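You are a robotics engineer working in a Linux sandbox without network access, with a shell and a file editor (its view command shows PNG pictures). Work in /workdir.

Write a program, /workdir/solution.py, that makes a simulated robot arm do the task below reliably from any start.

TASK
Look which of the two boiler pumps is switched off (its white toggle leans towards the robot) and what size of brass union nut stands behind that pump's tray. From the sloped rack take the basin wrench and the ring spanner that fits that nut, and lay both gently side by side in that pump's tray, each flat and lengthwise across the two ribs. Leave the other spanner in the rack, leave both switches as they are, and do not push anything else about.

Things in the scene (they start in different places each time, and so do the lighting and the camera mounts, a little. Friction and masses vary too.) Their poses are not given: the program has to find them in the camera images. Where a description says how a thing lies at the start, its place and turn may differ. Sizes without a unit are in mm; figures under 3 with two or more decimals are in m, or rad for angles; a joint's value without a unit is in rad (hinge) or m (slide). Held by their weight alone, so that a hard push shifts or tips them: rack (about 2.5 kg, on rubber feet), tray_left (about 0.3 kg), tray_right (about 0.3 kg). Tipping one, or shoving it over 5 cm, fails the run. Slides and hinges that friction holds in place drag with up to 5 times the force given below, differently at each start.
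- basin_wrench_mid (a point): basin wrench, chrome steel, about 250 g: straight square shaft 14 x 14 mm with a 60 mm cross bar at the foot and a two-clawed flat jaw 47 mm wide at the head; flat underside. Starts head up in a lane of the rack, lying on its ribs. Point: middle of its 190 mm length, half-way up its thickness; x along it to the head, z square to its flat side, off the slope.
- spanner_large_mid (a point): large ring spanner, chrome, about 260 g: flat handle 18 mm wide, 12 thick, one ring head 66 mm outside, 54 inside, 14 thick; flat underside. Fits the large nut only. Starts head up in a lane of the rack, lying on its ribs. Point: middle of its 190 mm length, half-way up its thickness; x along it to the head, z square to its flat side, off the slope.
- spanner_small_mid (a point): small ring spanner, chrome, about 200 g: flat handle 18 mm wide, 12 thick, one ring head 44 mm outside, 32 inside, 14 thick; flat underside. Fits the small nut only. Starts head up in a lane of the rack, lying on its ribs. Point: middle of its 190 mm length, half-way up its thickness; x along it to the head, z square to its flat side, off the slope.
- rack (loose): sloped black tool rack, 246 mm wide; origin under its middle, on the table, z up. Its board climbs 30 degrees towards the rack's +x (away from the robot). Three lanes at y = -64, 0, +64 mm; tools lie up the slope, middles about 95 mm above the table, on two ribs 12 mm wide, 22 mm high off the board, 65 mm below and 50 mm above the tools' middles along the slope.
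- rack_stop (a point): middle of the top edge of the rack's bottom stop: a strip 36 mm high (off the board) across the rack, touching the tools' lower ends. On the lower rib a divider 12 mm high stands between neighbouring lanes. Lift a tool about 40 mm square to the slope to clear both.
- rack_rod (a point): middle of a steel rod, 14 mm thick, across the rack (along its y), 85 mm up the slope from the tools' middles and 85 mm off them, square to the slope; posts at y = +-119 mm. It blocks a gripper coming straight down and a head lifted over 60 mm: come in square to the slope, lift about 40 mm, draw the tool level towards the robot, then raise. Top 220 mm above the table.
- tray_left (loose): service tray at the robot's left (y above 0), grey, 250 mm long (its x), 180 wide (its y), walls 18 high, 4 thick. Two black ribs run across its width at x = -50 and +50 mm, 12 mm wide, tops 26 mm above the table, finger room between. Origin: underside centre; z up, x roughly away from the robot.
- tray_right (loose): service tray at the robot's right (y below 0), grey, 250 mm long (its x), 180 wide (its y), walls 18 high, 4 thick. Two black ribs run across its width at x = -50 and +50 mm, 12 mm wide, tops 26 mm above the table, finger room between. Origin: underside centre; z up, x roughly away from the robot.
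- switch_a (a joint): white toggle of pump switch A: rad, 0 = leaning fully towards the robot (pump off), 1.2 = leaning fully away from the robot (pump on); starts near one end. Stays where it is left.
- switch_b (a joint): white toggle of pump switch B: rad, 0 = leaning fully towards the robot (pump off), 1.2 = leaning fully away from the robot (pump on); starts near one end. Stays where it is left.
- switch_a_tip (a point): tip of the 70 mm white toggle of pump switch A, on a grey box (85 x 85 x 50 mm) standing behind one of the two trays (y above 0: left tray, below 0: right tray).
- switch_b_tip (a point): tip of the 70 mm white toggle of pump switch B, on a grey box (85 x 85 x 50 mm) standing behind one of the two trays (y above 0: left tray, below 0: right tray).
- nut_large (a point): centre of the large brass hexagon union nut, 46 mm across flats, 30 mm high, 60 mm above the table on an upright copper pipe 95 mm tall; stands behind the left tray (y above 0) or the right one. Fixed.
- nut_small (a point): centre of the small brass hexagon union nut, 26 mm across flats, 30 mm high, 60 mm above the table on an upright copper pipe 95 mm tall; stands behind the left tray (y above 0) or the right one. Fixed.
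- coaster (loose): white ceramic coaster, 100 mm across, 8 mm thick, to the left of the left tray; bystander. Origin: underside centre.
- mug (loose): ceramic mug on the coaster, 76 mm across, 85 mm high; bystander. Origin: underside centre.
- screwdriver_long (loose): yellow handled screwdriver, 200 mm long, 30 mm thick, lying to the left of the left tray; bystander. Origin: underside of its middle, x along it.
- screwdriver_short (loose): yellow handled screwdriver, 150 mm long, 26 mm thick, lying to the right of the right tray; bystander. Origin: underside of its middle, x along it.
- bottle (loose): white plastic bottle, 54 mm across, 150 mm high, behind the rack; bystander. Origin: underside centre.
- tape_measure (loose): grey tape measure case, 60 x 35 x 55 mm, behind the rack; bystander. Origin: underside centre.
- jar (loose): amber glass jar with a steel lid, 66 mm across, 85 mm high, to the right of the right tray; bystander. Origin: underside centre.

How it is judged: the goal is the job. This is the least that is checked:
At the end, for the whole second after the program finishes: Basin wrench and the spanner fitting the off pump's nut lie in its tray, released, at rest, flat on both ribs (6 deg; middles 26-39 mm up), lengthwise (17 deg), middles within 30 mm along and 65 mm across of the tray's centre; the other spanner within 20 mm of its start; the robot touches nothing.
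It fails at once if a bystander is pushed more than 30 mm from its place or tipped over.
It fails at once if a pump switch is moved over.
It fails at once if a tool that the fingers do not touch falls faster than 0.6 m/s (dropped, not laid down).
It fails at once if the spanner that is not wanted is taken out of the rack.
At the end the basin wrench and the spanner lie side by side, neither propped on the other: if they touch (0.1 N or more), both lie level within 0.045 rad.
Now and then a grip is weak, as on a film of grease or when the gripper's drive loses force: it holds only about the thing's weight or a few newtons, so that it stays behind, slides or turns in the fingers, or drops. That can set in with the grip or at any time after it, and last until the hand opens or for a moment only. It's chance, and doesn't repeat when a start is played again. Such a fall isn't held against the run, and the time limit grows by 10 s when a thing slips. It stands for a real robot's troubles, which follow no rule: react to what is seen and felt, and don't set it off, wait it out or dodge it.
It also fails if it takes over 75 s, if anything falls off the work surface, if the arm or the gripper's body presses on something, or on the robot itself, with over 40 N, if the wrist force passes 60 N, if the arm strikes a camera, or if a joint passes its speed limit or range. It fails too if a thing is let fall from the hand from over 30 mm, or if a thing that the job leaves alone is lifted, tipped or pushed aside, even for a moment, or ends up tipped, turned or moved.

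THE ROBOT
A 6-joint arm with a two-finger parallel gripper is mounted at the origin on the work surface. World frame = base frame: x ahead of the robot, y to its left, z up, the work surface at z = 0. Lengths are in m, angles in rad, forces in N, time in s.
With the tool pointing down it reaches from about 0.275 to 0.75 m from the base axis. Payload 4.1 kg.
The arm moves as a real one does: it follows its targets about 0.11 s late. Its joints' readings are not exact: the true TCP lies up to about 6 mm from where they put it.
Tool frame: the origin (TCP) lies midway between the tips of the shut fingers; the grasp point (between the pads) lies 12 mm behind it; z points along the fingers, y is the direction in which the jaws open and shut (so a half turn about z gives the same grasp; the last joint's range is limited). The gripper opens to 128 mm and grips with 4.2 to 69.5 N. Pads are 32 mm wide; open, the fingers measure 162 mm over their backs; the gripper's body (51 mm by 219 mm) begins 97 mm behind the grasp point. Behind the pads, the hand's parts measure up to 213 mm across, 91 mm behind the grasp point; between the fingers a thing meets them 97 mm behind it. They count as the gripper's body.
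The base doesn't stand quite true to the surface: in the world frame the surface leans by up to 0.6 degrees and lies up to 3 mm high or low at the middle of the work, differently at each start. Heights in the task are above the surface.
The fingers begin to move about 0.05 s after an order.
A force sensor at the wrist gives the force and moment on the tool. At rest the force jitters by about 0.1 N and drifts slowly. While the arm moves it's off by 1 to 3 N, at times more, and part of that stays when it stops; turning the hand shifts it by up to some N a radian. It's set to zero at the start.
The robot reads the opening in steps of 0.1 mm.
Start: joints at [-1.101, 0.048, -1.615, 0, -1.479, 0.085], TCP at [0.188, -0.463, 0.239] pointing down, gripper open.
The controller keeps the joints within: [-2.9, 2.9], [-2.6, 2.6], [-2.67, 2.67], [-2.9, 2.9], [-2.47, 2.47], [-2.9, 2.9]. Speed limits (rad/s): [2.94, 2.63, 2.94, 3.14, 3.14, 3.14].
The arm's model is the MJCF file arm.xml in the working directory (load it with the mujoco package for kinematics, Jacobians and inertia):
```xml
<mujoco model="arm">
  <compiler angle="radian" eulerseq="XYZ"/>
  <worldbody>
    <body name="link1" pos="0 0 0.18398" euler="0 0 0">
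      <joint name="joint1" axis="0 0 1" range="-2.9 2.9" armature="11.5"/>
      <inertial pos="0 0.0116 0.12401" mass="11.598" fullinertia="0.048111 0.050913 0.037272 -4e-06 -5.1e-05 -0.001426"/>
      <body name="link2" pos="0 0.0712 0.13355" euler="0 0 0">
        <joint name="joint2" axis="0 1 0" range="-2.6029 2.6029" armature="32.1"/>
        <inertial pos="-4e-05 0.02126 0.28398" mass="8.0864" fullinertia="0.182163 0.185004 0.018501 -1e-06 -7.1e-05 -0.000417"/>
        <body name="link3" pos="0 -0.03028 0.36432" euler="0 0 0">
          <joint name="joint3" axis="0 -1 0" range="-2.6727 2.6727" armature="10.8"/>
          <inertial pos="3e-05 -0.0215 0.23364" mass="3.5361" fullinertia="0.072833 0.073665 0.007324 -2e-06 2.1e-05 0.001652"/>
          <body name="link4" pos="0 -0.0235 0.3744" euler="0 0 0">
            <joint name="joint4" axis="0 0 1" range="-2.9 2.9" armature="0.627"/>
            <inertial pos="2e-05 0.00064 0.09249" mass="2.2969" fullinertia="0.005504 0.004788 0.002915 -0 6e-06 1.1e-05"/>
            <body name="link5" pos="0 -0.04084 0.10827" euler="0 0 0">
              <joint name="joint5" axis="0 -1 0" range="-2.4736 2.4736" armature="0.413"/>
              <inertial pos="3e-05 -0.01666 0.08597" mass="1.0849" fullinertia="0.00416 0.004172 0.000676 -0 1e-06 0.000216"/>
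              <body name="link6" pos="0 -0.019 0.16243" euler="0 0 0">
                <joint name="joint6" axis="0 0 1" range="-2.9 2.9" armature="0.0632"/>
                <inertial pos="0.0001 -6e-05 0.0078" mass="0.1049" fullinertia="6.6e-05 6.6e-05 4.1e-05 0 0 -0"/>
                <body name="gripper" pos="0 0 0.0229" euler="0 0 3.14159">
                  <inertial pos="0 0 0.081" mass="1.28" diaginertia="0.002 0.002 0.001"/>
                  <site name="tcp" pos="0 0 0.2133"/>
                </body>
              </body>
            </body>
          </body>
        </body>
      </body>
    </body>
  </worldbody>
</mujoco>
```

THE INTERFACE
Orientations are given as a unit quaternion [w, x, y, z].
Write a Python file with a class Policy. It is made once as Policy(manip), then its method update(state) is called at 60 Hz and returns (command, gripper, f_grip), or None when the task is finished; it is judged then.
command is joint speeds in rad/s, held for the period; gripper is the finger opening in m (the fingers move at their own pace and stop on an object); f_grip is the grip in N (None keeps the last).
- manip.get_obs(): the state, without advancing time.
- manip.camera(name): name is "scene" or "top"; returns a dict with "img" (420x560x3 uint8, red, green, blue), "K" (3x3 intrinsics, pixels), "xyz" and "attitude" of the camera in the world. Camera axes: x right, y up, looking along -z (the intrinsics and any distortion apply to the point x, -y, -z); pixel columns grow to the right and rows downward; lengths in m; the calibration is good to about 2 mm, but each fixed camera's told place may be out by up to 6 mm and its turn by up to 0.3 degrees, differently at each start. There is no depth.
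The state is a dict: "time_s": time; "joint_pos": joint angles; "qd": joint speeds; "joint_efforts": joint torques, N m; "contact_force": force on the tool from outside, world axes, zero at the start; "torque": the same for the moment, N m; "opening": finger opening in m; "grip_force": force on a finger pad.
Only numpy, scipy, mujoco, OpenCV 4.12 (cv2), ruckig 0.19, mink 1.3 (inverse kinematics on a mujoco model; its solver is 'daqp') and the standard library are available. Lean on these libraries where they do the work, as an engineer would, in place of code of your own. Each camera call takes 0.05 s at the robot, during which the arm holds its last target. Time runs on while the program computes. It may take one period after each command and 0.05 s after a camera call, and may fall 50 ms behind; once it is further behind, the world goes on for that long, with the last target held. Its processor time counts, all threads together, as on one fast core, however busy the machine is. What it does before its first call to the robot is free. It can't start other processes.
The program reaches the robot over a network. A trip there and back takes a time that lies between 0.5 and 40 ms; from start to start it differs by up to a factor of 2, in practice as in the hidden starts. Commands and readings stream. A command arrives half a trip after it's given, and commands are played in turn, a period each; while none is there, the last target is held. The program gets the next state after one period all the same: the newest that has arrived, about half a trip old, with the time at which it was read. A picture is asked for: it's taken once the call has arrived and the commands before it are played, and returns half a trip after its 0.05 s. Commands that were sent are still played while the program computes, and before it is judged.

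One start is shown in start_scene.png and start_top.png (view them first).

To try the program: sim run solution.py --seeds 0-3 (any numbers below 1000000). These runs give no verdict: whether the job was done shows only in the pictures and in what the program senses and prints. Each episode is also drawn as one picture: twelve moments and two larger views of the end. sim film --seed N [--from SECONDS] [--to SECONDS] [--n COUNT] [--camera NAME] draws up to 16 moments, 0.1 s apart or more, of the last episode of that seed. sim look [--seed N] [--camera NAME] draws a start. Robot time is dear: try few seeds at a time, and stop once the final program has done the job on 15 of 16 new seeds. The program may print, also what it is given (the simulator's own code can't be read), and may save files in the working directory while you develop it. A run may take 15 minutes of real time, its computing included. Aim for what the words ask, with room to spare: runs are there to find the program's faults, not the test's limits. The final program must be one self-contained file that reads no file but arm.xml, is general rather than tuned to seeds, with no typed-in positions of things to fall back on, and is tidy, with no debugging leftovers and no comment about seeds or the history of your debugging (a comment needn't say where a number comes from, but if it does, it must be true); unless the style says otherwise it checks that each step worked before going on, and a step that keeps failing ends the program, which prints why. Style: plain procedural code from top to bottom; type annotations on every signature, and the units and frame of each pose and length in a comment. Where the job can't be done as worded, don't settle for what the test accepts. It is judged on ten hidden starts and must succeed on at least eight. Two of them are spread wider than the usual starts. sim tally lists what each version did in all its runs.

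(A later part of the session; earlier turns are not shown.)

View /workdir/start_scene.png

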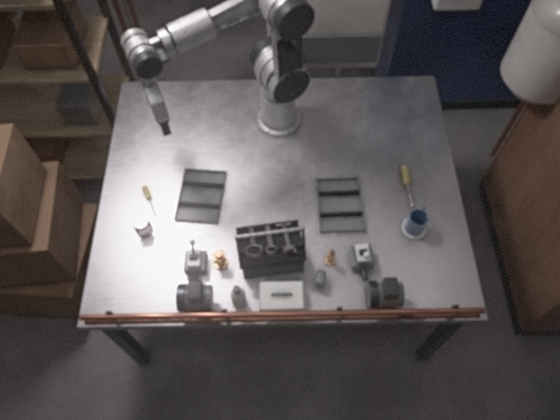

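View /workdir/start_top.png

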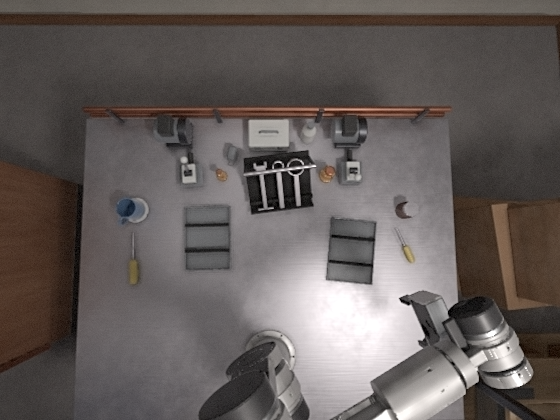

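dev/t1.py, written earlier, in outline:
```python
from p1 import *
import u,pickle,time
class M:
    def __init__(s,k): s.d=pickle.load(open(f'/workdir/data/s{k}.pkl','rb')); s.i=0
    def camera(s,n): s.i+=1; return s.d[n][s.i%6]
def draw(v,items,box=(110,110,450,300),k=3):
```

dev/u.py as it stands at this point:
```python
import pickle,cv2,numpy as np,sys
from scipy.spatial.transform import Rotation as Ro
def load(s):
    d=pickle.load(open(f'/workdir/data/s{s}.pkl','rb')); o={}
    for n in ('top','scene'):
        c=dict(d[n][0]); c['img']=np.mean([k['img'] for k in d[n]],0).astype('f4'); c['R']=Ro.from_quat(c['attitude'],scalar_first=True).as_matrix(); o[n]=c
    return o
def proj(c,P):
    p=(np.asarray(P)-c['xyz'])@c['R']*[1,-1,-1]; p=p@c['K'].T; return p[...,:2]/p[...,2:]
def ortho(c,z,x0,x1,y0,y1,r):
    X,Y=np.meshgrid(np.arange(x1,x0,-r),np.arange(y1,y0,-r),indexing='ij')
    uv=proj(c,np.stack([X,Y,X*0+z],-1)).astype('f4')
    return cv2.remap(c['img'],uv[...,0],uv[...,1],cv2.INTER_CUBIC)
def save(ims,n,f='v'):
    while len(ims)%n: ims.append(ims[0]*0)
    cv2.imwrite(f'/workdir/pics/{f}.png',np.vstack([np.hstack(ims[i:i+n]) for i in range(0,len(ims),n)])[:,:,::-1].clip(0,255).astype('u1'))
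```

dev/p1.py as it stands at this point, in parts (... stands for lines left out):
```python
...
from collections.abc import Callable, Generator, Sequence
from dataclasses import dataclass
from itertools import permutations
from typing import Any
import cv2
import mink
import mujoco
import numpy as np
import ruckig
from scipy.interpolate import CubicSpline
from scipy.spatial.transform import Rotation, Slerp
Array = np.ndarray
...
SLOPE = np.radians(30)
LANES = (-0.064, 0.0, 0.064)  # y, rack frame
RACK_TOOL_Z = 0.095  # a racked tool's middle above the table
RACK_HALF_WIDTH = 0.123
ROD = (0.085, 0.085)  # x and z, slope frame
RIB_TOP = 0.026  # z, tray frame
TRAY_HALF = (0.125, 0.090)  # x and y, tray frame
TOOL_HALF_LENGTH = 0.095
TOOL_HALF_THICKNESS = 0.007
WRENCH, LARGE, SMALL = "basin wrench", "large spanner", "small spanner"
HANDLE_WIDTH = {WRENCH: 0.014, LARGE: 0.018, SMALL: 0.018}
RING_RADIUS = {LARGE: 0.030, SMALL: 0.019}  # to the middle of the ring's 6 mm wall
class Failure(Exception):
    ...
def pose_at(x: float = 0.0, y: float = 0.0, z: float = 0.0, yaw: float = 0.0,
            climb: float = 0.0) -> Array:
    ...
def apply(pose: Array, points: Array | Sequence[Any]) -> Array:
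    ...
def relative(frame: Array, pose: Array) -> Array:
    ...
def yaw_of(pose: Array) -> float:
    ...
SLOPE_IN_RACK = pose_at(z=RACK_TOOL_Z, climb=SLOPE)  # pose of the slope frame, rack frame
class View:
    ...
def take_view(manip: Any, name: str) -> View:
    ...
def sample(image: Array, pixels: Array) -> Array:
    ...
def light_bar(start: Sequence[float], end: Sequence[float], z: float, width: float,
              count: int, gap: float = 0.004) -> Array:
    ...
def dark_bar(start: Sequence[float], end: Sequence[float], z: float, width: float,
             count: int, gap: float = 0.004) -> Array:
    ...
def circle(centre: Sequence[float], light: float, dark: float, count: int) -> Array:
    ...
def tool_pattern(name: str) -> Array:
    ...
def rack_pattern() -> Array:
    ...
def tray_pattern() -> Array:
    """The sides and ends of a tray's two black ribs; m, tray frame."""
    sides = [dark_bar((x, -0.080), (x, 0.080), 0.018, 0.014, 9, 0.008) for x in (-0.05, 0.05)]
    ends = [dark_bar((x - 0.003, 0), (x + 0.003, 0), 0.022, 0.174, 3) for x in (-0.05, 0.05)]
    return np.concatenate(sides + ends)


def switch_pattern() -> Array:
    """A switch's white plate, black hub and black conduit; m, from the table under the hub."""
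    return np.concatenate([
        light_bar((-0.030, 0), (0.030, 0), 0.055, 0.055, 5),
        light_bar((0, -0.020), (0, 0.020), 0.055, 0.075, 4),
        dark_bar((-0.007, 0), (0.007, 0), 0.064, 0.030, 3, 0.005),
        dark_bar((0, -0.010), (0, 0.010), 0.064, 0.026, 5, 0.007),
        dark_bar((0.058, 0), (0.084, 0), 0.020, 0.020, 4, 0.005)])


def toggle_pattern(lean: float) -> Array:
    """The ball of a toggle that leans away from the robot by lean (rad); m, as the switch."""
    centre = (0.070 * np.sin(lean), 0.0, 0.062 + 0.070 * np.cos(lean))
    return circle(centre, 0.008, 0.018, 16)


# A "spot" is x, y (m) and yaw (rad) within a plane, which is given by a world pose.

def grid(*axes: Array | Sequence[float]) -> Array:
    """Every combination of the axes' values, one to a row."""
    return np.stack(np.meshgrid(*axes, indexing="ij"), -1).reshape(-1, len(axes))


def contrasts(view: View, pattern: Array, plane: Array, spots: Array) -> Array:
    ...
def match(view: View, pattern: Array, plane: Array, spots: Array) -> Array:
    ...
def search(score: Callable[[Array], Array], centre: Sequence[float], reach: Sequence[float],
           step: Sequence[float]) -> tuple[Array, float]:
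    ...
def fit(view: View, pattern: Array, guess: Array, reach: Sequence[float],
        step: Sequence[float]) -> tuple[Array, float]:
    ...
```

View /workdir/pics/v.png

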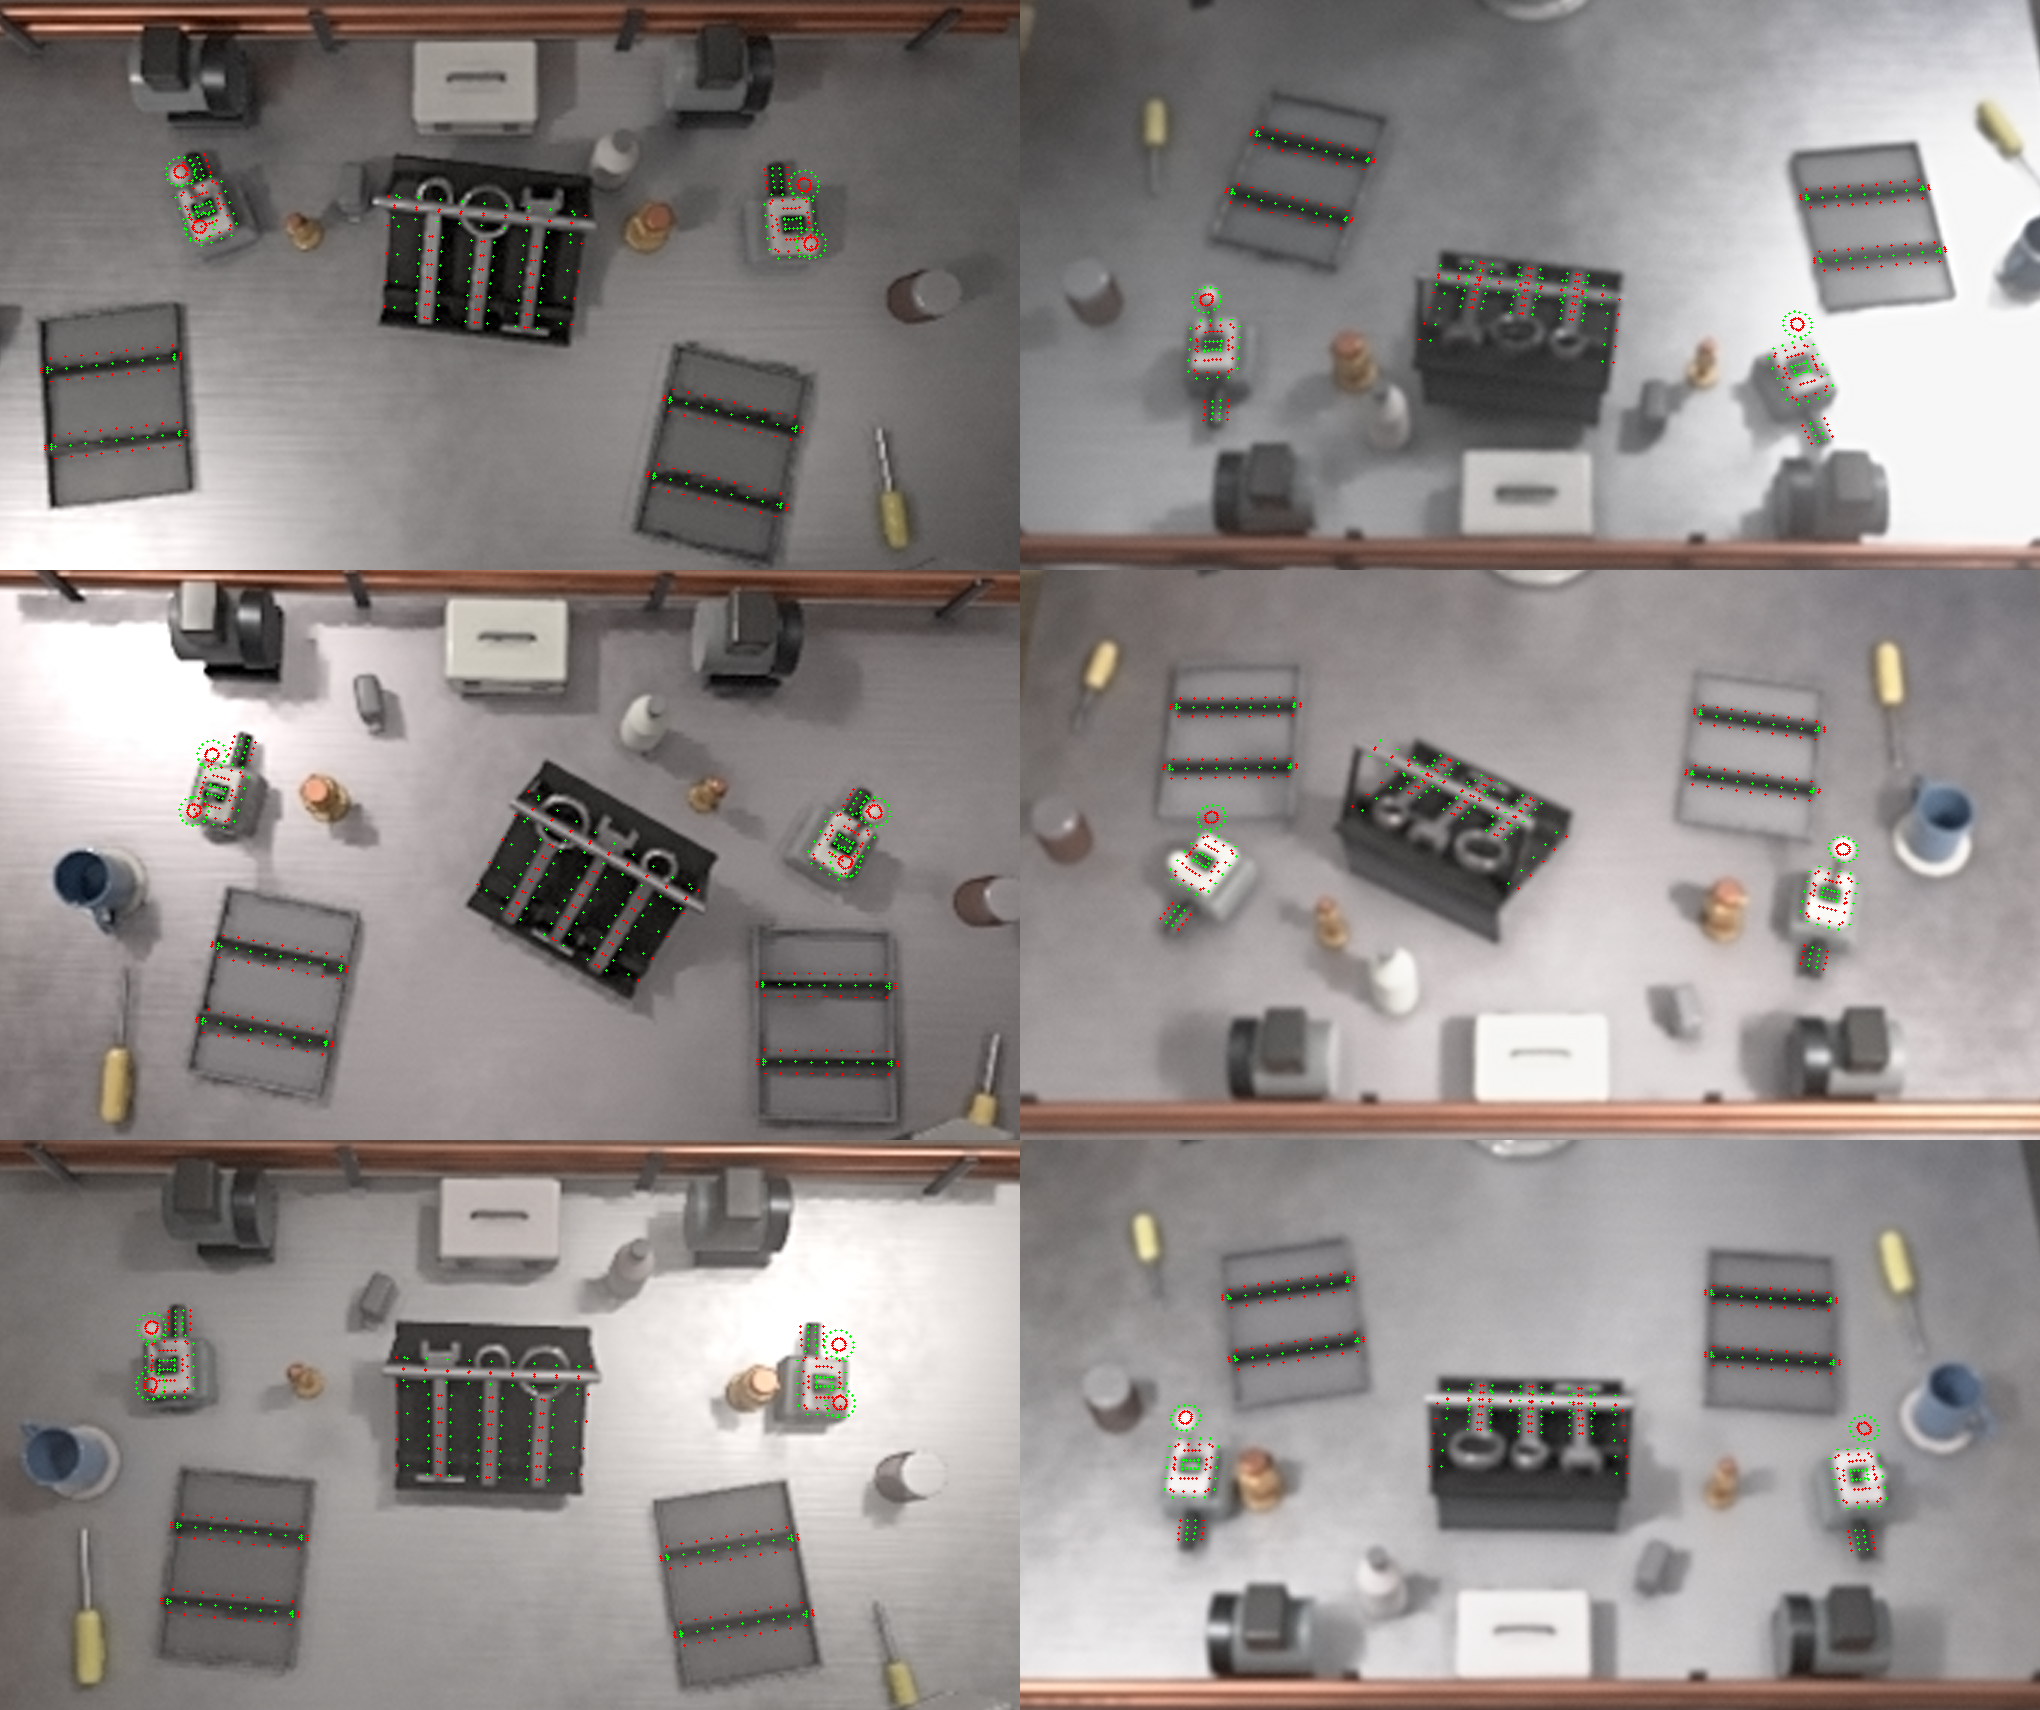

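```bash
cd /workdir/dev; cat > t2.py <<'E'
from t1 import *
np.set_printoptions(suppress=True,precision=2,linewidth=200)
def swp(zp,zh,zc):
    return np.concatenate([
        light_bar((-0.030, 0), (0.030, 0), zp, 0.055, 5),
        light_bar((0, -0.020), (0, 0.020), zp, 0.075, 4),
        dark_bar((-0.007, 0), (0.007, 0), zh, 0.030, 3, 0.005),
        dark_bar((0, -0.010), (0, 0.010), zh, 0.026, 5, 0.007),
        dark_bar((0.058, 0), (0.084, 0), zc, 0.020, 4, 0.005)])
offL=[0,0,1,1,1,0,1,1,0,0,1,1,0,0,1,0,0,1,0,1,1,1,0,0]
D=[]
for s in range(24):
    m=M(s); top,sc=take_view(m,'top'),take_view(m,'scene')
    for sd in(1,-1):
        S,c=fit(top,switch_pattern(),pose_at(.67,sd*.34),(.17,.24,.75),(.006,.006,.19)); D.append([top,sc,S,offL[s]==(sd>0)])
for z in((.055,.064,.02),(.064,.068,.025),(.064,.074,.015),(.064,.074,.035),(.064,.072,.025)):
    r=[];F=[]
    for top,sc,S,o in D:
        A,a=fit(top,swp(*z),S,(.01,.01,.1),(.004,.004,.05)); B,b=fit(sc,swp(*z),A,(.02,.02,0),(.004,.004,.01)); r.append([a,b,*(f(B)-f(A))]); F.append((A,B))
    print(z,np.mean(r,0).round(3).tolist())
for off in(1,0):
    G=grid(np.arange(-.06,.06,.003),np.arange(.1,.16,.003))
    sc_=[np.mean([match(v,circle((x,0,z),.008,.018,16),X,np.zeros((1,3))) for d,ff in zip(D,F) if d[3]==off for v,X in zip(d[:2],ff)]) for x,z in G]
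    print(off,G[np.argmax(sc_)]*1e3,max(sc_))
def stem(l):
    return apply(pose_at(z=.072,climb=np.pi/2-l),dark_bar((.022,0),(.045,0),0,.007,5,.005))
for off in (1,0):
  print(off)
  for d,ff in zip(D,F):
    if d[3]!=off: continue
    g=grid((-.003,0,.003),(-.003,0,.003),(0,))
    print(np.array([np.sort(np.abs(contrasts(v,circle((.07*np.sin(l),0,.072+.07*np.cos(l)),.007,.018,16),X,g)),1)[:,:10].mean(1).max() for v,X in zip(d[:2],ff) for l in(-.53,.53)]),np.array([match(v,stem(l),X,g*.6).max() for v,X in zip(d[:2],ff) for l in(-.53,.53)]))
E
python t2.py
python -c "
from u import *
ims=[]
for s in (2,5,10,12,15,17,20,23):
  c=load(s)
  for n in c:
    o=ortho(c[n],.06,.48,.86,-.6,.6,.0025); w=(o[...,0]-o[...,2])/(o[...,0]+15); w-=np.median(w); ims+=[o,np.dstack([w*500,w*500,(w>.18)*255])]
save(ims,4)"
```

View /workdir/pics/v.png

```text
(0.055, 0.064, 0.02) [0.667, 0.482, -9.667, 1.292, -0.146]
(0.064, 0.068, 0.025) [0.664, 0.484, -5.396, 1.146, -0.229]
(0.064, 0.074, 0.015) [0.667, 0.491, -3.375, 1.375, 0.125]
(0.064, 0.074, 0.035) [0.664, 0.476, -3.208, 1.083, -0.042]
(0.064, 0.072, 0.025) [0.667, 0.485, -3.896, 1.312, -0.062]
1 [-36. 133.] 0.40869895
0 [ 36. 130.] 0.36509308
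1
[0.56 0.17 0.54 0.39] [ 0.17 -0.01  0.54  0.3 ]
[0.58 0.15 0.6  0.63] [0.26 0.06 0.53 0.21]
[0.45 0.13 0.59 0.3 ] [-0.1   0.04  0.51  0.22]
[0.33 0.09 0.52 0.68] [0.59 0.13 0.53 0.31]
[0.48 0.25 0.62 0.2 ] [0.03 0.05 0.57 0.38]
[0.64 0.19 0.36 0.69] [0.53 0.09 0.62 0.36]
[0.49 0.21 0.53 0.49] [0.49 0.14 0.35 0.41]
[0.53 0.07 0.57 0.21] [0.4  0.03 0.4  0.25]
[0.59 0.12 0.51 0.26] [0.65 0.06 0.59 0.23]
[0.44 0.28 0.23 0.36] [-0.23  0.05  0.47  0.35]
[0.54 0.08 0.36 0.07] [0.08 0.02 0.57 0.13]
[0.59 0.28 0.44 0.69] [0.38 0.1  0.52 0.24]
[0.36 0.17 0.5  0.7 ] [0.35 0.05 0.46 0.31]
[0.59 0.3  0.39 0.65] [-0.02  0.06  0.53  0.39]
[0.56 0.35 0.62 0.46] [-0.25  0.02  0.41  0.23]
[0.39 0.04 0.55 0.33] [0.11 0.03 0.34 0.47]
[0.28 0.09 0.61 0.25] [0.29 0.01 0.45 0.39]
[0.4  0.14 0.33 0.36] [0.24 0.03 0.66 0.35]
[0.43 0.17 0.16 0.3 ] [0.11 0.1  0.61 0.33]
[0.56 0.25 0.6  0.49] [0.26 0.04 0.53 0.28]
[0.57 0.16 0.62 0.42] [0.32 0.06 0.51 0.31]
[0.46 0.15 0.58 0.36] [0.4  0.04 0.55 0.14]
[0.57 0.08 0.61 0.44] [ 0.2  -0.    0.27  0.34]
[0.4  0.36 0.6  0.23] [-0.19 -0.07  0.32  0.27]
0
[0.3  0.63 0.01 0.35] [0.42 0.59 0.   0.09]
[0.32 0.64 0.01 0.36] [ 0.43  0.31 -0.02  0.07]
[0.26 0.59 0.04 0.34] [ 0.31  0.64  0.01 -0.38]
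[0.47 0.57 0.12 0.53] [ 0.4   0.65 -0.15 -0.02]
[0.39 0.54 0.08 0.32] [ 0.39  0.59 -0.02  0.03]
[0.46 0.69 0.04 0.38] [ 0.24  0.63  0.01 -0.02]
[0.43 0.6  0.26 0.28] [ 0.51  0.41  0.15 -0.21]
[0.35 0.55 0.13 0.27] [ 0.46  0.69  0.   -0.24]
[0.47 0.7  0.05 0.36] [ 0.34  0.55 -0.   -0.16]
[0.32 0.45 0.   0.34] [ 0.5   0.62  0.04 -0.02]
[0.49 0.7  0.27 0.57] [ 0.35  0.64 -0.01  0.09]
[0.45 0.55 0.18 0.33] [ 0.37  0.15 -0.04 -0.02]
[0.52 0.3  0.1  0.33] [ 0.14  0.6   0.02 -0.24]
[0.4  0.27 0.05 0.4 ] [ 0.29  0.6  -0.    0.01]
[0.44 0.39 0.02 0.29] [ 0.44  0.7   0.   -0.05]
[0.29 0.53 0.02 0.43] [ 0.36  0.49 -0.   -0.16]
[0.47 0.61 0.05 0.42] [ 0.32  0.63  0.   -0.35]
[0.27 0.7  0.12 0.35] [ 0.24  0.63 -0.06  0.01]
[0.43 0.55 0.04 0.33] [ 0.29  0.56 -0.02 -0.34]
[0.34 0.41 0.17 0.3 ] [ 0.3   0.6   0.03 -0.31]
[0.42 0.66 0.04 0.35] [0.23 0.51 0.02 0.06]
[0.5  0.68 0.04 0.47] [ 0.34  0.64  0.03 -0.06]
[0.33 0.17 0.04 0.48] [ 0.39  0.74 -0.03  0.05]
[0.36 0.59 0.05 0.46] [ 0.36  0.69  0.03 -0.07]
```

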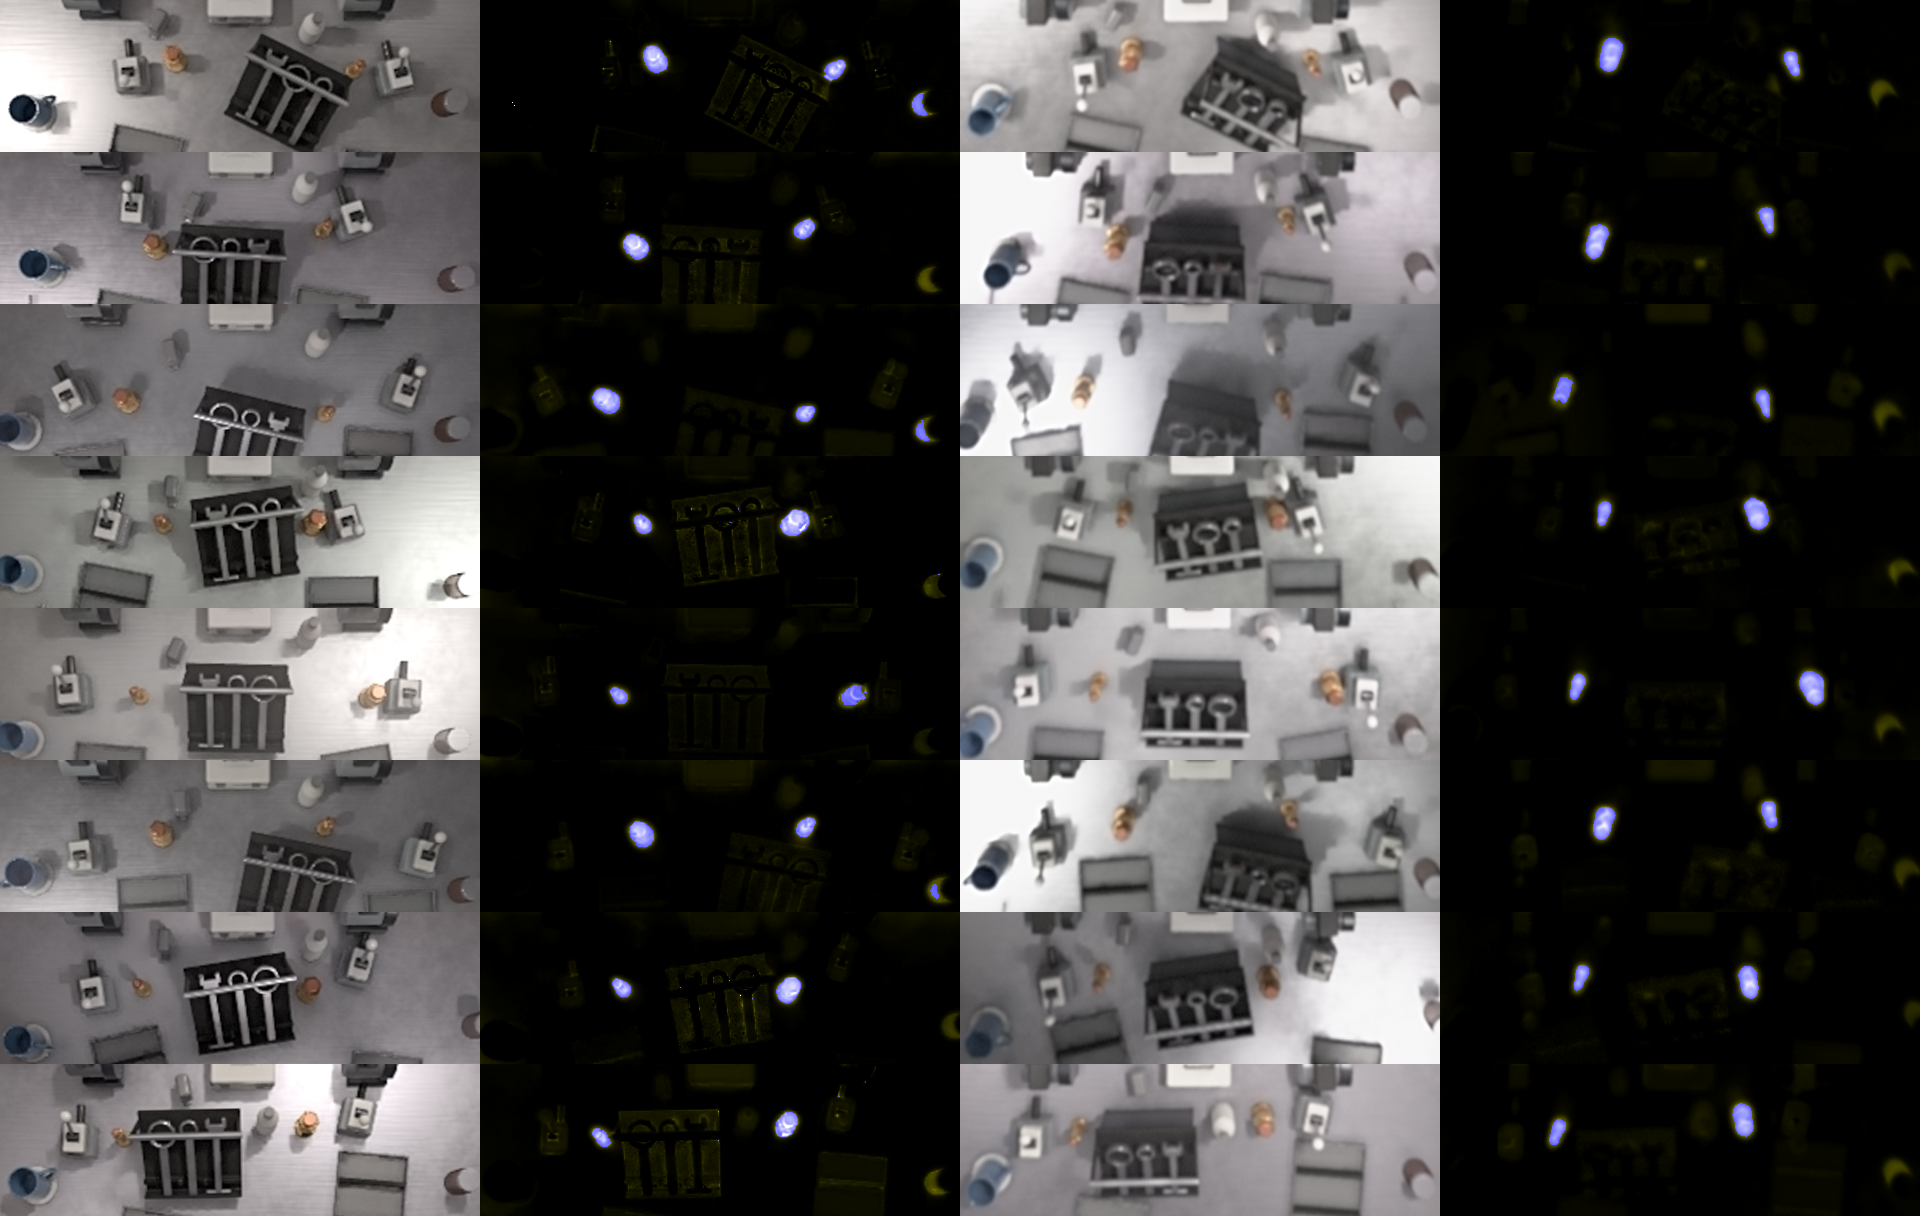

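```bash
cd /workdir/dev; python - <<'E'
s=open('p1.py').read()
a=s.index('def switch_pattern'); b=s.index('# A "spot"')
s=s[:a]+'''def switch_pattern() -> Array:
    """A switch's white plate, black hub and black conduit; m, from the table under the hub."""
    return np.concatenate([
        light_bar((-0.030, 0), (0.030, 0), 0.064, 0.055, 5),
        light_bar((0, -0.020), (0, 0.020), 0.064, 0.075, 4),
        dark_bar((-0.007, 0), (0.007, 0), 0.074, 0.030, 3, 0.005),
        dark_bar((0, -0.010), (0, 0.010), 0.074, 0.026, 5, 0.007),
        dark_bar((0.058, 0), (0.084, 0), 0.015, 0.020, 4, 0.005)])


def toggle_patterns(lean: float) -> tuple[Array, Array]:
    """Ball and stem of a toggle leaning away from the robot by lean (rad); m, as the switch."""
    lever = pose_at(z=0.072, climb=np.pi / 2 - lean)
    return (circle(apply(lever, (0.070, 0, 0)), 0.007, 0.018, 16),
            apply(lever, dark_bar((0.022, 0), (0.045, 0), 0.0, 0.007, 5, 0.005)))


'''+s[b:]
open('p1.py','w').write(s)
E
cat > p2.py <<'E'

# ------------------------------------------------------------------------- reading the scene

@dataclass
class Scene:
    """What the first look found."""
    rack: Array  # world pose
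    tray: Array  # world pose of the tray of the pump that is off
    other_tray: Array  # world pose
    spanner: str  # the one that fits that pump's nut
    racked: dict[str, Array]  # world pose of each tool at the start
    offset: Array  # how far the scene camera sees things from where the top one does; m, world
    views: list[View]  # top and scene pictures at the start, brought into agreement


def find(view: View, what: str, pattern: Array, middle: Array, reach: Sequence[float],
         step: Sequence[float]) -> Array:
    """World pose of a thing that stands on the table within reach (m, m, rad) of middle."""
    pose, score = fit(view, pattern, middle, reach, step)
    if score < 0.3:
        raise Failure(f"can't see the {what}")
    return pose


def refit(view: View, pattern: Array, pose: Array) -> Array:
    """World pose at which this camera sees what the other one saw at the given world pose."""
    return fit(view, pattern, pose, (0.024, 0.024, 0.0), (0.004, 0.004, 0.01))[0]


def agree(top: View, side: View, offset: Array) -> list[View]:
    """Both views, each corrected by half of the offset (m, world) between them."""
    return [View(view.colour, view.shade, view.matrix @ pose_at(*(share * offset)))
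            for view, share in ((top, -0.5), (side, 0.5))]


def toggle_evidence(view: View, switch: Array, lean: float) -> float:
    """How clearly the switch at this world pose shows a toggle with this lean (rad)."""
    ball, stem = toggle_patterns(lean)
    spots = grid((-0.003, 0, 0.003), (-0.003, 0, 0.003), (0,))
    # Glare can make the table lighter than the ball, so any contrast all round it counts.
    rim = np.sort(np.abs(contrasts(view, ball, switch, spots)), axis=1)[:, :10].mean(axis=1)
    return float(rim.max() + match(view, stem, switch, 0.6 * spots).max())


def off_evidence(top: View, side: View, sign: int) -> float:
    """Above 0 if the switch whose y has this sign looks off, below 0 if it looks on."""
    switch = find(top, "pump switch", switch_pattern(), pose_at(0.67, sign * 0.34),
                  (0.18, 0.26, 0.9), (0.006, 0.006, 0.18))
    # Each camera sees the toggle clear of its box when it leans away from that camera.
    return (toggle_evidence(side, refit(side, switch_pattern(), switch), -0.53)
            - toggle_evidence(top, switch, 0.53))


def nut_area(view: View, sign: int) -> float:
    """Area (m^2, at the nut's height) of the brass and copper blob whose y has this sign."""
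    cell = 0.0025
    x, y = np.meshgrid(np.arange(0.47, 0.86, cell), sign * np.arange(0.03, 0.60, cell))
    points = np.stack([x, y, np.full_like(x, 0.060), np.ones_like(x)], axis=1)
    colour = sample(view.colour, view.matrix @ points)
    tint = -np.diff(colour, axis=2) / (colour[..., :1] + 15)  # red over green, green over blue
    tint -= np.median(tint, axis=(0, 1))
    count, labels = cv2.connectedComponents((tint.sum(axis=2) > 0.16).astype(np.uint8))
    # Orange has both tints, which tells it from the red jar and the yellow handles.
    orange = np.bincount(labels[tint.min(axis=2) > 0.08], minlength=count)[1:]
    if not orange.any():
        raise Failure("can't see a union nut behind each tray")
    return float(np.sum(labels == 1 + orange.argmax())) * cell ** 2


def find_racked_tools(top: View, rack: Array) -> dict[str, Array]:
    """World pose of each tool, from the order of tools in the lanes that fits best."""
    fits = {(name, y): fit(top, tool_pattern(name), rack @ SLOPE_IN_RACK @ pose_at(y=y),
                           (0.006, 0.009, 0.06), (0.003, 0.003, 0.03))
            for name in HANDLE_WIDTH for y in LANES}
    order = max(permutations(LANES),
                key=lambda lanes: sum(fits[key][1] for key in zip(HANDLE_WIDTH, lanes)))
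    if min(fits[key][1] for key in zip(HANDLE_WIDTH, order)) < 0.25:
        raise Failure("can't see all three tools in the rack")
    return {name: fits[name, y][0] for name, y in zip(HANDLE_WIDTH, order)}


def find_tray(views: list[View], sign: int) -> Array:
    """World pose of the tray whose y has this sign, from both views together."""
    pattern = tray_pattern()
    (x, y, yaw), score = search(
        lambda spots: np.mean([match(view, pattern, np.eye(4), spots) for view in views], axis=0),
        (0.42, sign * 0.36, 0.0), (0.20, 0.24, 0.7), (0.008, 0.012, 0.08))
    if score < 0.3:
        raise Failure("can't see both trays")
    return pose_at(x, y, yaw=yaw)


def read_scene(manip: Any) -> Scene:
    """Find the pump that is off, its nut and tray, the rack and the tools."""
    top, side = take_view(manip, "top"), take_view(manip, "scene")
    left_off = off_evidence(top, side, 1) - off_evidence(top, side, -1)
    if abs(left_off) < 0.3:
        raise Failure("can't tell which pump is off")
    sign = 1 if left_off > 0 else -1
    own, other = (nut_area(top, s) + nut_area(side, s) for s in (sign, -sign))
    if max(own, other) < 1.1 * min(own, other):
        raise Failure("can't tell the large nut from the small one")
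    spanner = LARGE if own > other else SMALL
    print(f"The {'left' if sign > 0 else 'right'} pump is off; its nut takes the {spanner}.")

    rack = find(top, "rack", rack_pattern(), pose_at(0.58), (0.22, 0.30, 1.0), (0.008, 0.008, 0.09))
    offset = refit(side, rack_pattern(), rack)[:3, 3] - rack[:3, 3]
    views = agree(top, side, offset)
    rack = pose_at(*(offset / 2)) @ rack
    return Scene(rack, find_tray(views, sign), find_tray(views, -sign), spanner,
                 find_racked_tools(views[0], rack), offset, views)

E
cat > p4.py <<'E'

# ----------------------------------------------------------------------------- moving the arm
# Whatever takes time is a generator that yields one command for each control period.

PERIOD = 1 / 60
FINGERTIP = 0.012  # m from the grasp point to the fingertips
TCP_IN_HAND = pose_at(z=-FINGERTIP, climb=np.pi)  # pose of the model's tcp site, hand frame
JOINT_SPEED = 1.6  # rad/s
JOINT_MARGIN = 0.04  # rad kept from the ends of each joint's range

Command = tuple[Array, float, float]  # joint speeds (rad/s), opening (m), grip (N)
Steps = Generator[Command, None, Any]


@dataclass
class Robot:
    """The link to the robot, its model, its newest readings and what it was last told."""
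    manip: Any
    model: mink.Configuration
    state: dict[str, Any]
    joints: Array  # target, rad
    opening: float  # target, m
    grip: float  # target, N


def hand_pose(robot: Robot, joints: Array) -> Array:
    """World pose of the hand at these joint angles (rad)."""
    robot.model.update(joints)
    tcp = robot.model.get_transform_frame_to_world("tcp", "site").as_matrix()
    return tcp @ np.linalg.inv(TCP_IN_HAND)


def solve_joints(robot: Robot, hand: Array, near: Array) -> Array:
    """Joint angles (rad), close to near, that put the hand at this world pose."""
    task = mink.FrameTask("tcp", "site", position_cost=1.0, orientation_cost=0.3)
    task.set_target(mink.SE3.from_matrix(hand @ TCP_IN_HAND))
    robot.model.update(near)
    for _ in range(20):
        robot.model.integrate_inplace(mink.solve_ik(robot.model, [task], 1.0, "daqp", 1e-7), 1.0)
        in_range = np.all(np.abs(robot.model.q) < robot.model.model.jnt_range[:, 1] - JOINT_MARGIN)
        if in_range and np.linalg.norm(task.compute_error(robot.model)) < 1e-5:
            return robot.model.q
    raise Failure(f"the hand can't reach {np.round(hand[:3, 3], 3)}")


def send(robot: Robot, joints: Array) -> Command:
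    """The command that brings the joint target to these angles (rad) in one period."""
    speeds = (joints - robot.joints) / PERIOD
    robot.joints = joints
    return speeds, robot.opening, robot.grip


def wait(robot: Robot, seconds: float) -> Steps:
    """Hold the arm's target for a while."""
    for _ in range(round(seconds / PERIOD)):
        yield send(robot, robot.joints)


def path_between(start: Array, goal: Array, round_base: bool) -> Array:
    """World poses at even steps from start to goal: straight, or on an arc round the base."""
    shares = np.linspace(0, 1, 13)
    places = np.linspace(start[:3, 3], goal[:3, 3], len(shares))
    if round_base:
        ends = places[[0, -1], 0] + 1j * places[[0, -1], 1]
        arc = np.exp(np.linspace(*np.log(ends), len(shares)))
        places[:, 0], places[:, 1] = arc.real, arc.imag
    # Heading is counted from the bearing of the base, which keeps the last joint in its range.
    bearings = Rotation.from_euler("z", np.arctan2(places[:, 1:2], places[:, 0:1]))
    angles = (bearings[[0, -1]].inv() * Rotation.from_matrix([start[:3, :3], goal[:3, :3]]))
    turns = Rotation.from_euler("ZYX", np.linspace(*angles.as_euler("ZYX"), len(shares)))
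    poses = np.tile(np.eye(4), (len(shares), 1, 1))
    poses[:, :3, :3], poses[:, :3, 3] = (bearings * turns).as_matrix(), places
    return poses


def move(robot: Robot, goal: Array, speed: float, halt: Callable[[], bool] | None = None,
         round_base: bool = False) -> Steps:
    """Move the hand to a world pose at up to speed (m/s). Returns True if halt() stopped it."""
    poses = path_between(hand_pose(robot, robot.joints), goal, round_base)
    knots = [robot.joints]
    for pose in poses[1:]:
        knots.append(solve_joints(robot, pose, knots[-1]))
    shares = np.linspace(0, 1, len(knots))
    path = CubicSpline(shares, knots)
    length = max(np.linalg.norm(np.diff(poses[:, :3, 3], axis=0), axis=1).sum(), 1e-4)
    sweep = max(np.abs(path(shares, 1)).max(), 1e-4)

    timer, now, after = ruckig.Ruckig(1, PERIOD), ruckig.InputParameter(1), ruckig.OutputParameter(1)
    now.target_position = [1.0]
    now.max_velocity = [min(speed / length, JOINT_SPEED / sweep)]
    now.max_acceleration = [min(max(2.5 * speed, 0.8) / length, 3 * JOINT_SPEED / sweep)]
    now.max_jerk = [10 * now.max_acceleration[0]]
    halted, result = False, ruckig.Result.Working
    while result == ruckig.Result.Working:
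        if halt is not None and not halted and halt():
            halted = True
            now.control_interface = ruckig.ControlInterface.Velocity
            now.max_jerk = [60 * now.max_acceleration[0]]
        result = timer.update(now, after)
        after.pass_to_input(now)
        yield send(robot, path(np.clip(after.new_position[0], 0, 1)))
    return halted

E
cat > p5.py <<'E'

def guard(robot, axis, lim):
    f0=robot.state['contact_force']@axis
    return lambda: robot.state['contact_force']@axis-f0>lim
def job(robot):
    home=hand_pose(robot,robot.joints)
    sc=read_scene(robot.manip); robot.sc=sc
    for name,y in ((WRENCH,.038),(sc.spanner,-.038)):
        T=sc.racked[name]; robot.opening=.046; robot.grip=10.
        robot.tag='go'
        yield from move(robot,sc.rack@pose_at(-.11,relative(sc.rack,T)[1,3],.29),.7,round_base=True)
        yield from move(robot,T@pose_at(z=.04),.3)
        yield from wait(robot,.3); robot.tag='down'
        yield from move(robot,T,.04,guard(robot,T[:3,2],5))
        yield from wait(robot,.3); robot.tag='probe'
        h=yield from move(robot,T@pose_at(z=-.028),.012,guard(robot,T[:3,2],3))
        yield from wait(robot,.3)
        print('board',h,relative(T,hand_pose(robot,robot.state['joint_pos']))[:3,3],relative(T,hand_pose(robot,robot.joints))[:3,3])
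        yield from move(robot,T,.04)
        yield from wait(robot,.3); robot.tag='close'
        while robot.opening>.008:
            robot.opening-=.025/60; yield from wait(robot,1/60)
        robot.opening=0; robot.grip=50.
        yield from wait(robot,.5); robot.tag='lift'
        A=T@pose_at(z=.04); yield from move(robot,A,.1)
        yield from wait(robot,.3); robot.tag='draw'
        B=pose_at(*(-.06*sc.rack[:3,0]))@A; yield from move(robot,B,.2)
        yield from move(robot,sc.rack@pose_at(-.16,relative(sc.rack,T)[1,3],.13),.2); robot.tag='carry'
        P=sc.tray@pose_at(0,y,.033)
        yield from move(robot,P@pose_at(z=.1),.35)
        yield from move(robot,P@pose_at(z=.018),.2)
        yield from wait(robot,.3); robot.tag='lay'
        h=yield from move(robot,P@pose_at(z=-.015),.012,guard(robot,P[:3,2],3))
        yield from wait(robot,.3); robot.tag='open'
        print('tray',h,relative(P,hand_pose(robot,robot.state['joint_pos']))[:3,3],robot.state['opening'])
        robot.opening=.034
        yield from wait(robot,.5); robot.tag='up'
        yield from move(robot,P@pose_at(z=.27),.4); robot.opening=.128
        yield from move(robot,home,.7,round_base=True)
        yield from wait(robot,.3)
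        take_view(robot.manip,'top');take_view(robot.manip,'scene')
class Policy:
    def __init__(self, manip):
        model=mink.Configuration(mujoco.MjModel.from_xml_path('arm.xml')); st=manip.get_obs()
        self.robot=Robot(manip,model,st,np.array(st['joint_pos']),st['opening'],20.); self.steps=job(self.robot)
    def update(self,state):
        self.robot.state=state
        return next(self.steps,None)
E
cat > log.py <<'E'

import pickle,hashlib
_P=Policy; _tv=take_view; _V=[]
def take_view(m,n):
    v=_tv(m,n); _V.append((v.colour,v.shade,v.matrix)); return v
def _stack(g):
    o=[]
    while g is not None and g.gi_frame is not None: o.append(f'{g.gi_code.co_name}:{g.gi_frame.f_lineno}'); g=g.gi_yieldfrom
    return [x for x in o if x.split(':')[0] not in('move','wait')][-1] if o else ''
class Policy(_P):
    def __init__(s,m): _V.clear(); s.L=[]; super().__init__(m)
    def update(s,st):
        c=super().update(st); s.L.append((st,s.robot.joints,s.robot.opening,getattr(s.robot,'tag',None) or _stack(s.steps)))
        if c is None:
            h=hashlib.md5(_V[0][2].tobytes()).hexdigest()[:6]; print('LOG',h)
            pickle.dump((s.L,_V),open(f'/workdir/data/log_{h}.pkl','wb'))
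        return c
E
cat p1.py p2.py > lib.py; cat > t3.py <<'E'
from lib import *
from t1 import M,f
import time,io,contextlib
for s in range(24):
    m=M(s); t=time.process_time()
    with contextlib.redirect_stdout(io.StringIO()): S=read_scene(m)
    t=time.process_time()-t; a,b=take_view(m,'top'),take_view(m,'scene')
    print(s,'%.1fs'%t,S.spanner,f(S.tray),'%.2f %.2f'%(off_evidence(a,b,1),off_evidence(a,b,-1)),[round(nut_area(v,k)*1e6) for k in(1,-1) for v in(a,b)])
E
python t3.py; cat p1.py p2.py p4.py p5.py log.py > run.py; cd ..; time sim run dev/run.py --seeds 0-1
```

```text
0 0.6s large spanner [ 381. -316.  -14.] -1.20 0.94 [1788, 1469, 3562, 3650]
1 0.6s small spanner [ 369. -452.    1.] -0.94 0.93 [3644, 3506, 1681, 1731]
2 0.7s large spanner [413. 266. -13.] 0.94 -1.15 [3375, 4144, 2131, 2062]
3 0.6s large spanner [401. 297. -10.] 0.84 -1.15 [2969, 3769, 1744, 2006]
4 0.6s small spanner [403. 370.  -9.] 0.90 -1.07 [1788, 1544, 3500, 3412]
5 0.6s small spanner [ 395. -224.   -8.] -1.27 0.76 [3225, 3900, 2075, 2069]
6 0.6s small spanner [465. 430.  -5.] 0.57 -0.55 [1356, 1119, 2819, 3131]
7 0.6s large spanner [436. 252.   9.] 0.89 -1.10 [3663, 4450, 1619, 2000]
8 0.6s small spanner [ 400. -321.   -7.] -1.20 0.90 [2806, 3331, 1581, 1088]
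9 0.6s small spanner [ 405. -314.  -13.] -1.04 0.35 [3325, 3550, 1925, 1900]
10 0.7s large spanner [388. 376.   9.] 0.75 -1.10 [3544, 2444, 1619, 1963]
11 0.6s large spanner [339. 365. -11.] 0.48 -0.59 [2963, 3506, 1550, 1306]
12 0.6s large spanner [ 446. -270.    1.] -0.89 0.75 [1819, 1806, 3800, 3825]
13 0.6s large spanner [ 500. -289.    9.] -0.82 0.64 [1425, 1850, 3219, 3769]
14 0.7s large spanner [422. 254.   7.] 0.79 -1.07 [3269, 3875, 1419, 1956]
15 0.6s large spanner [ 393. -312.   10.] -0.99 0.82 [1450, 2019, 2725, 4312]
16 0.6s large spanner [ 423. -407.    6.] -1.20 0.96 [1812, 2038, 3488, 3588]
17 0.6s large spanner [458. 221.   3.] 0.81 -1.25 [3275, 3738, 1931, 2344]
18 0.6s large spanner [ 402. -266.    7.] -1.10 0.51 [1825, 1588, 3362, 3675]
19 0.6s small spanner [386. 433.   2.] 0.92 -0.81 [1712, 2150, 3369, 3631]
20 0.6s small spanner [447. 274.  14.] 0.89 -1.10 [1706, 1931, 3231, 3431]
21 0.6s large spanner [502. 464. -11.] 0.95 -1.24 [3313, 4494, 1675, 2362]
22 0.6s small spanner [ 382. -276.  -13.] -0.90 0.84 [3375, 3844, 1900, 2150]
23 0.7s large spanner [ 518. -331.   -5.] -1.21 0.67 [1556, 2125, 2844, 3738]
seed 0: stopped at 0.31 s: the program stopped with an error, or used up its computing time (0.31 s)
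  peaks (forces smoothed over 0.04 s; joint_speed as a share of its limit): {'wrist_N': 0.03, 'joint_speed': 0.0}
  printed:
    Traceback (most recent call last):
      File "/workdir/dev/run.py", line 502, in update
        c=super().update(st); s.L.append((st,s.robot.joints,s.robot.opening,getattr(s.robot,'tag',None) or _stack(s.steps)))
      File "/workdir/dev/run.py", line 489, in update
        return next(self.steps,None)
      File "/workdir/dev/run.py", line 452, in job
        yield from move(robot,sc.rack@pose_at(-.11,relative(sc.rack,T)[1,3],.29),.7,round_base=True)
      File "/workdir/dev/run.py", line 420, in move
        knots.append(solve_joints(robot, pose, knots[-1]))
                     ~~~~~~~~~~~~^^^^^^^^^^^^^^^^^^^^^^^^
      File "/workdir/dev/run.py", line 381, in solve_joints
        raise Failure(f"the hand can't reach {np.round(hand[:3, 3], 3)}")
    program.Failure: the hand can't reach [ 0.498 -0.102  0.287]
    The right pump is off; its nut takes the large spanner.
seed 1: stopped at 0.31 s: the program stopped with an error, or used up its computing time (0.31 s)
  peaks (forces smoothed over 0.04 s; joint_speed as a share of its limit): {'wrist_N': 0.03, 'joint_speed': 0.0}
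  printed:
    Traceback (most recent call last):
      File "/workdir/dev/run.py", line 502, in update
        c=super().update(st); s.L.append((st,s.robot.joints,s.robot.opening,getattr(s.robot,'tag',None) or _stack(s.steps)))
      File "/workdir/dev/run.py", line 489, in update
        return next(self.steps,None)
      File "/workdir/dev/run.py", line 452, in job
        yield from move(robot,sc.rack@pose_at(-.11,relative(sc.rack,T)[1,3],.29),.7,round_base=True)
      File "/workdir/dev/run.py", line 420, in move
        knots.append(solve_joints(robot, pose, knots[-1]))
                     ~~~~~~~~~~~~^^^^^^^^^^^^^^^^^^^^^^^^
      File "/workdir/dev/run.py", line 381, in solve_joints
        raise Failure(f"the hand can't reach {np.round(hand[:3, 3], 3)}")
    program.Failure: the hand can't reach [ 0.463 -0.03   0.287]
    The right pump is off; its nut takes the small spanner.
2 run

real	0m2.821s
user	0m0.030s
sys	0m0.002s
```

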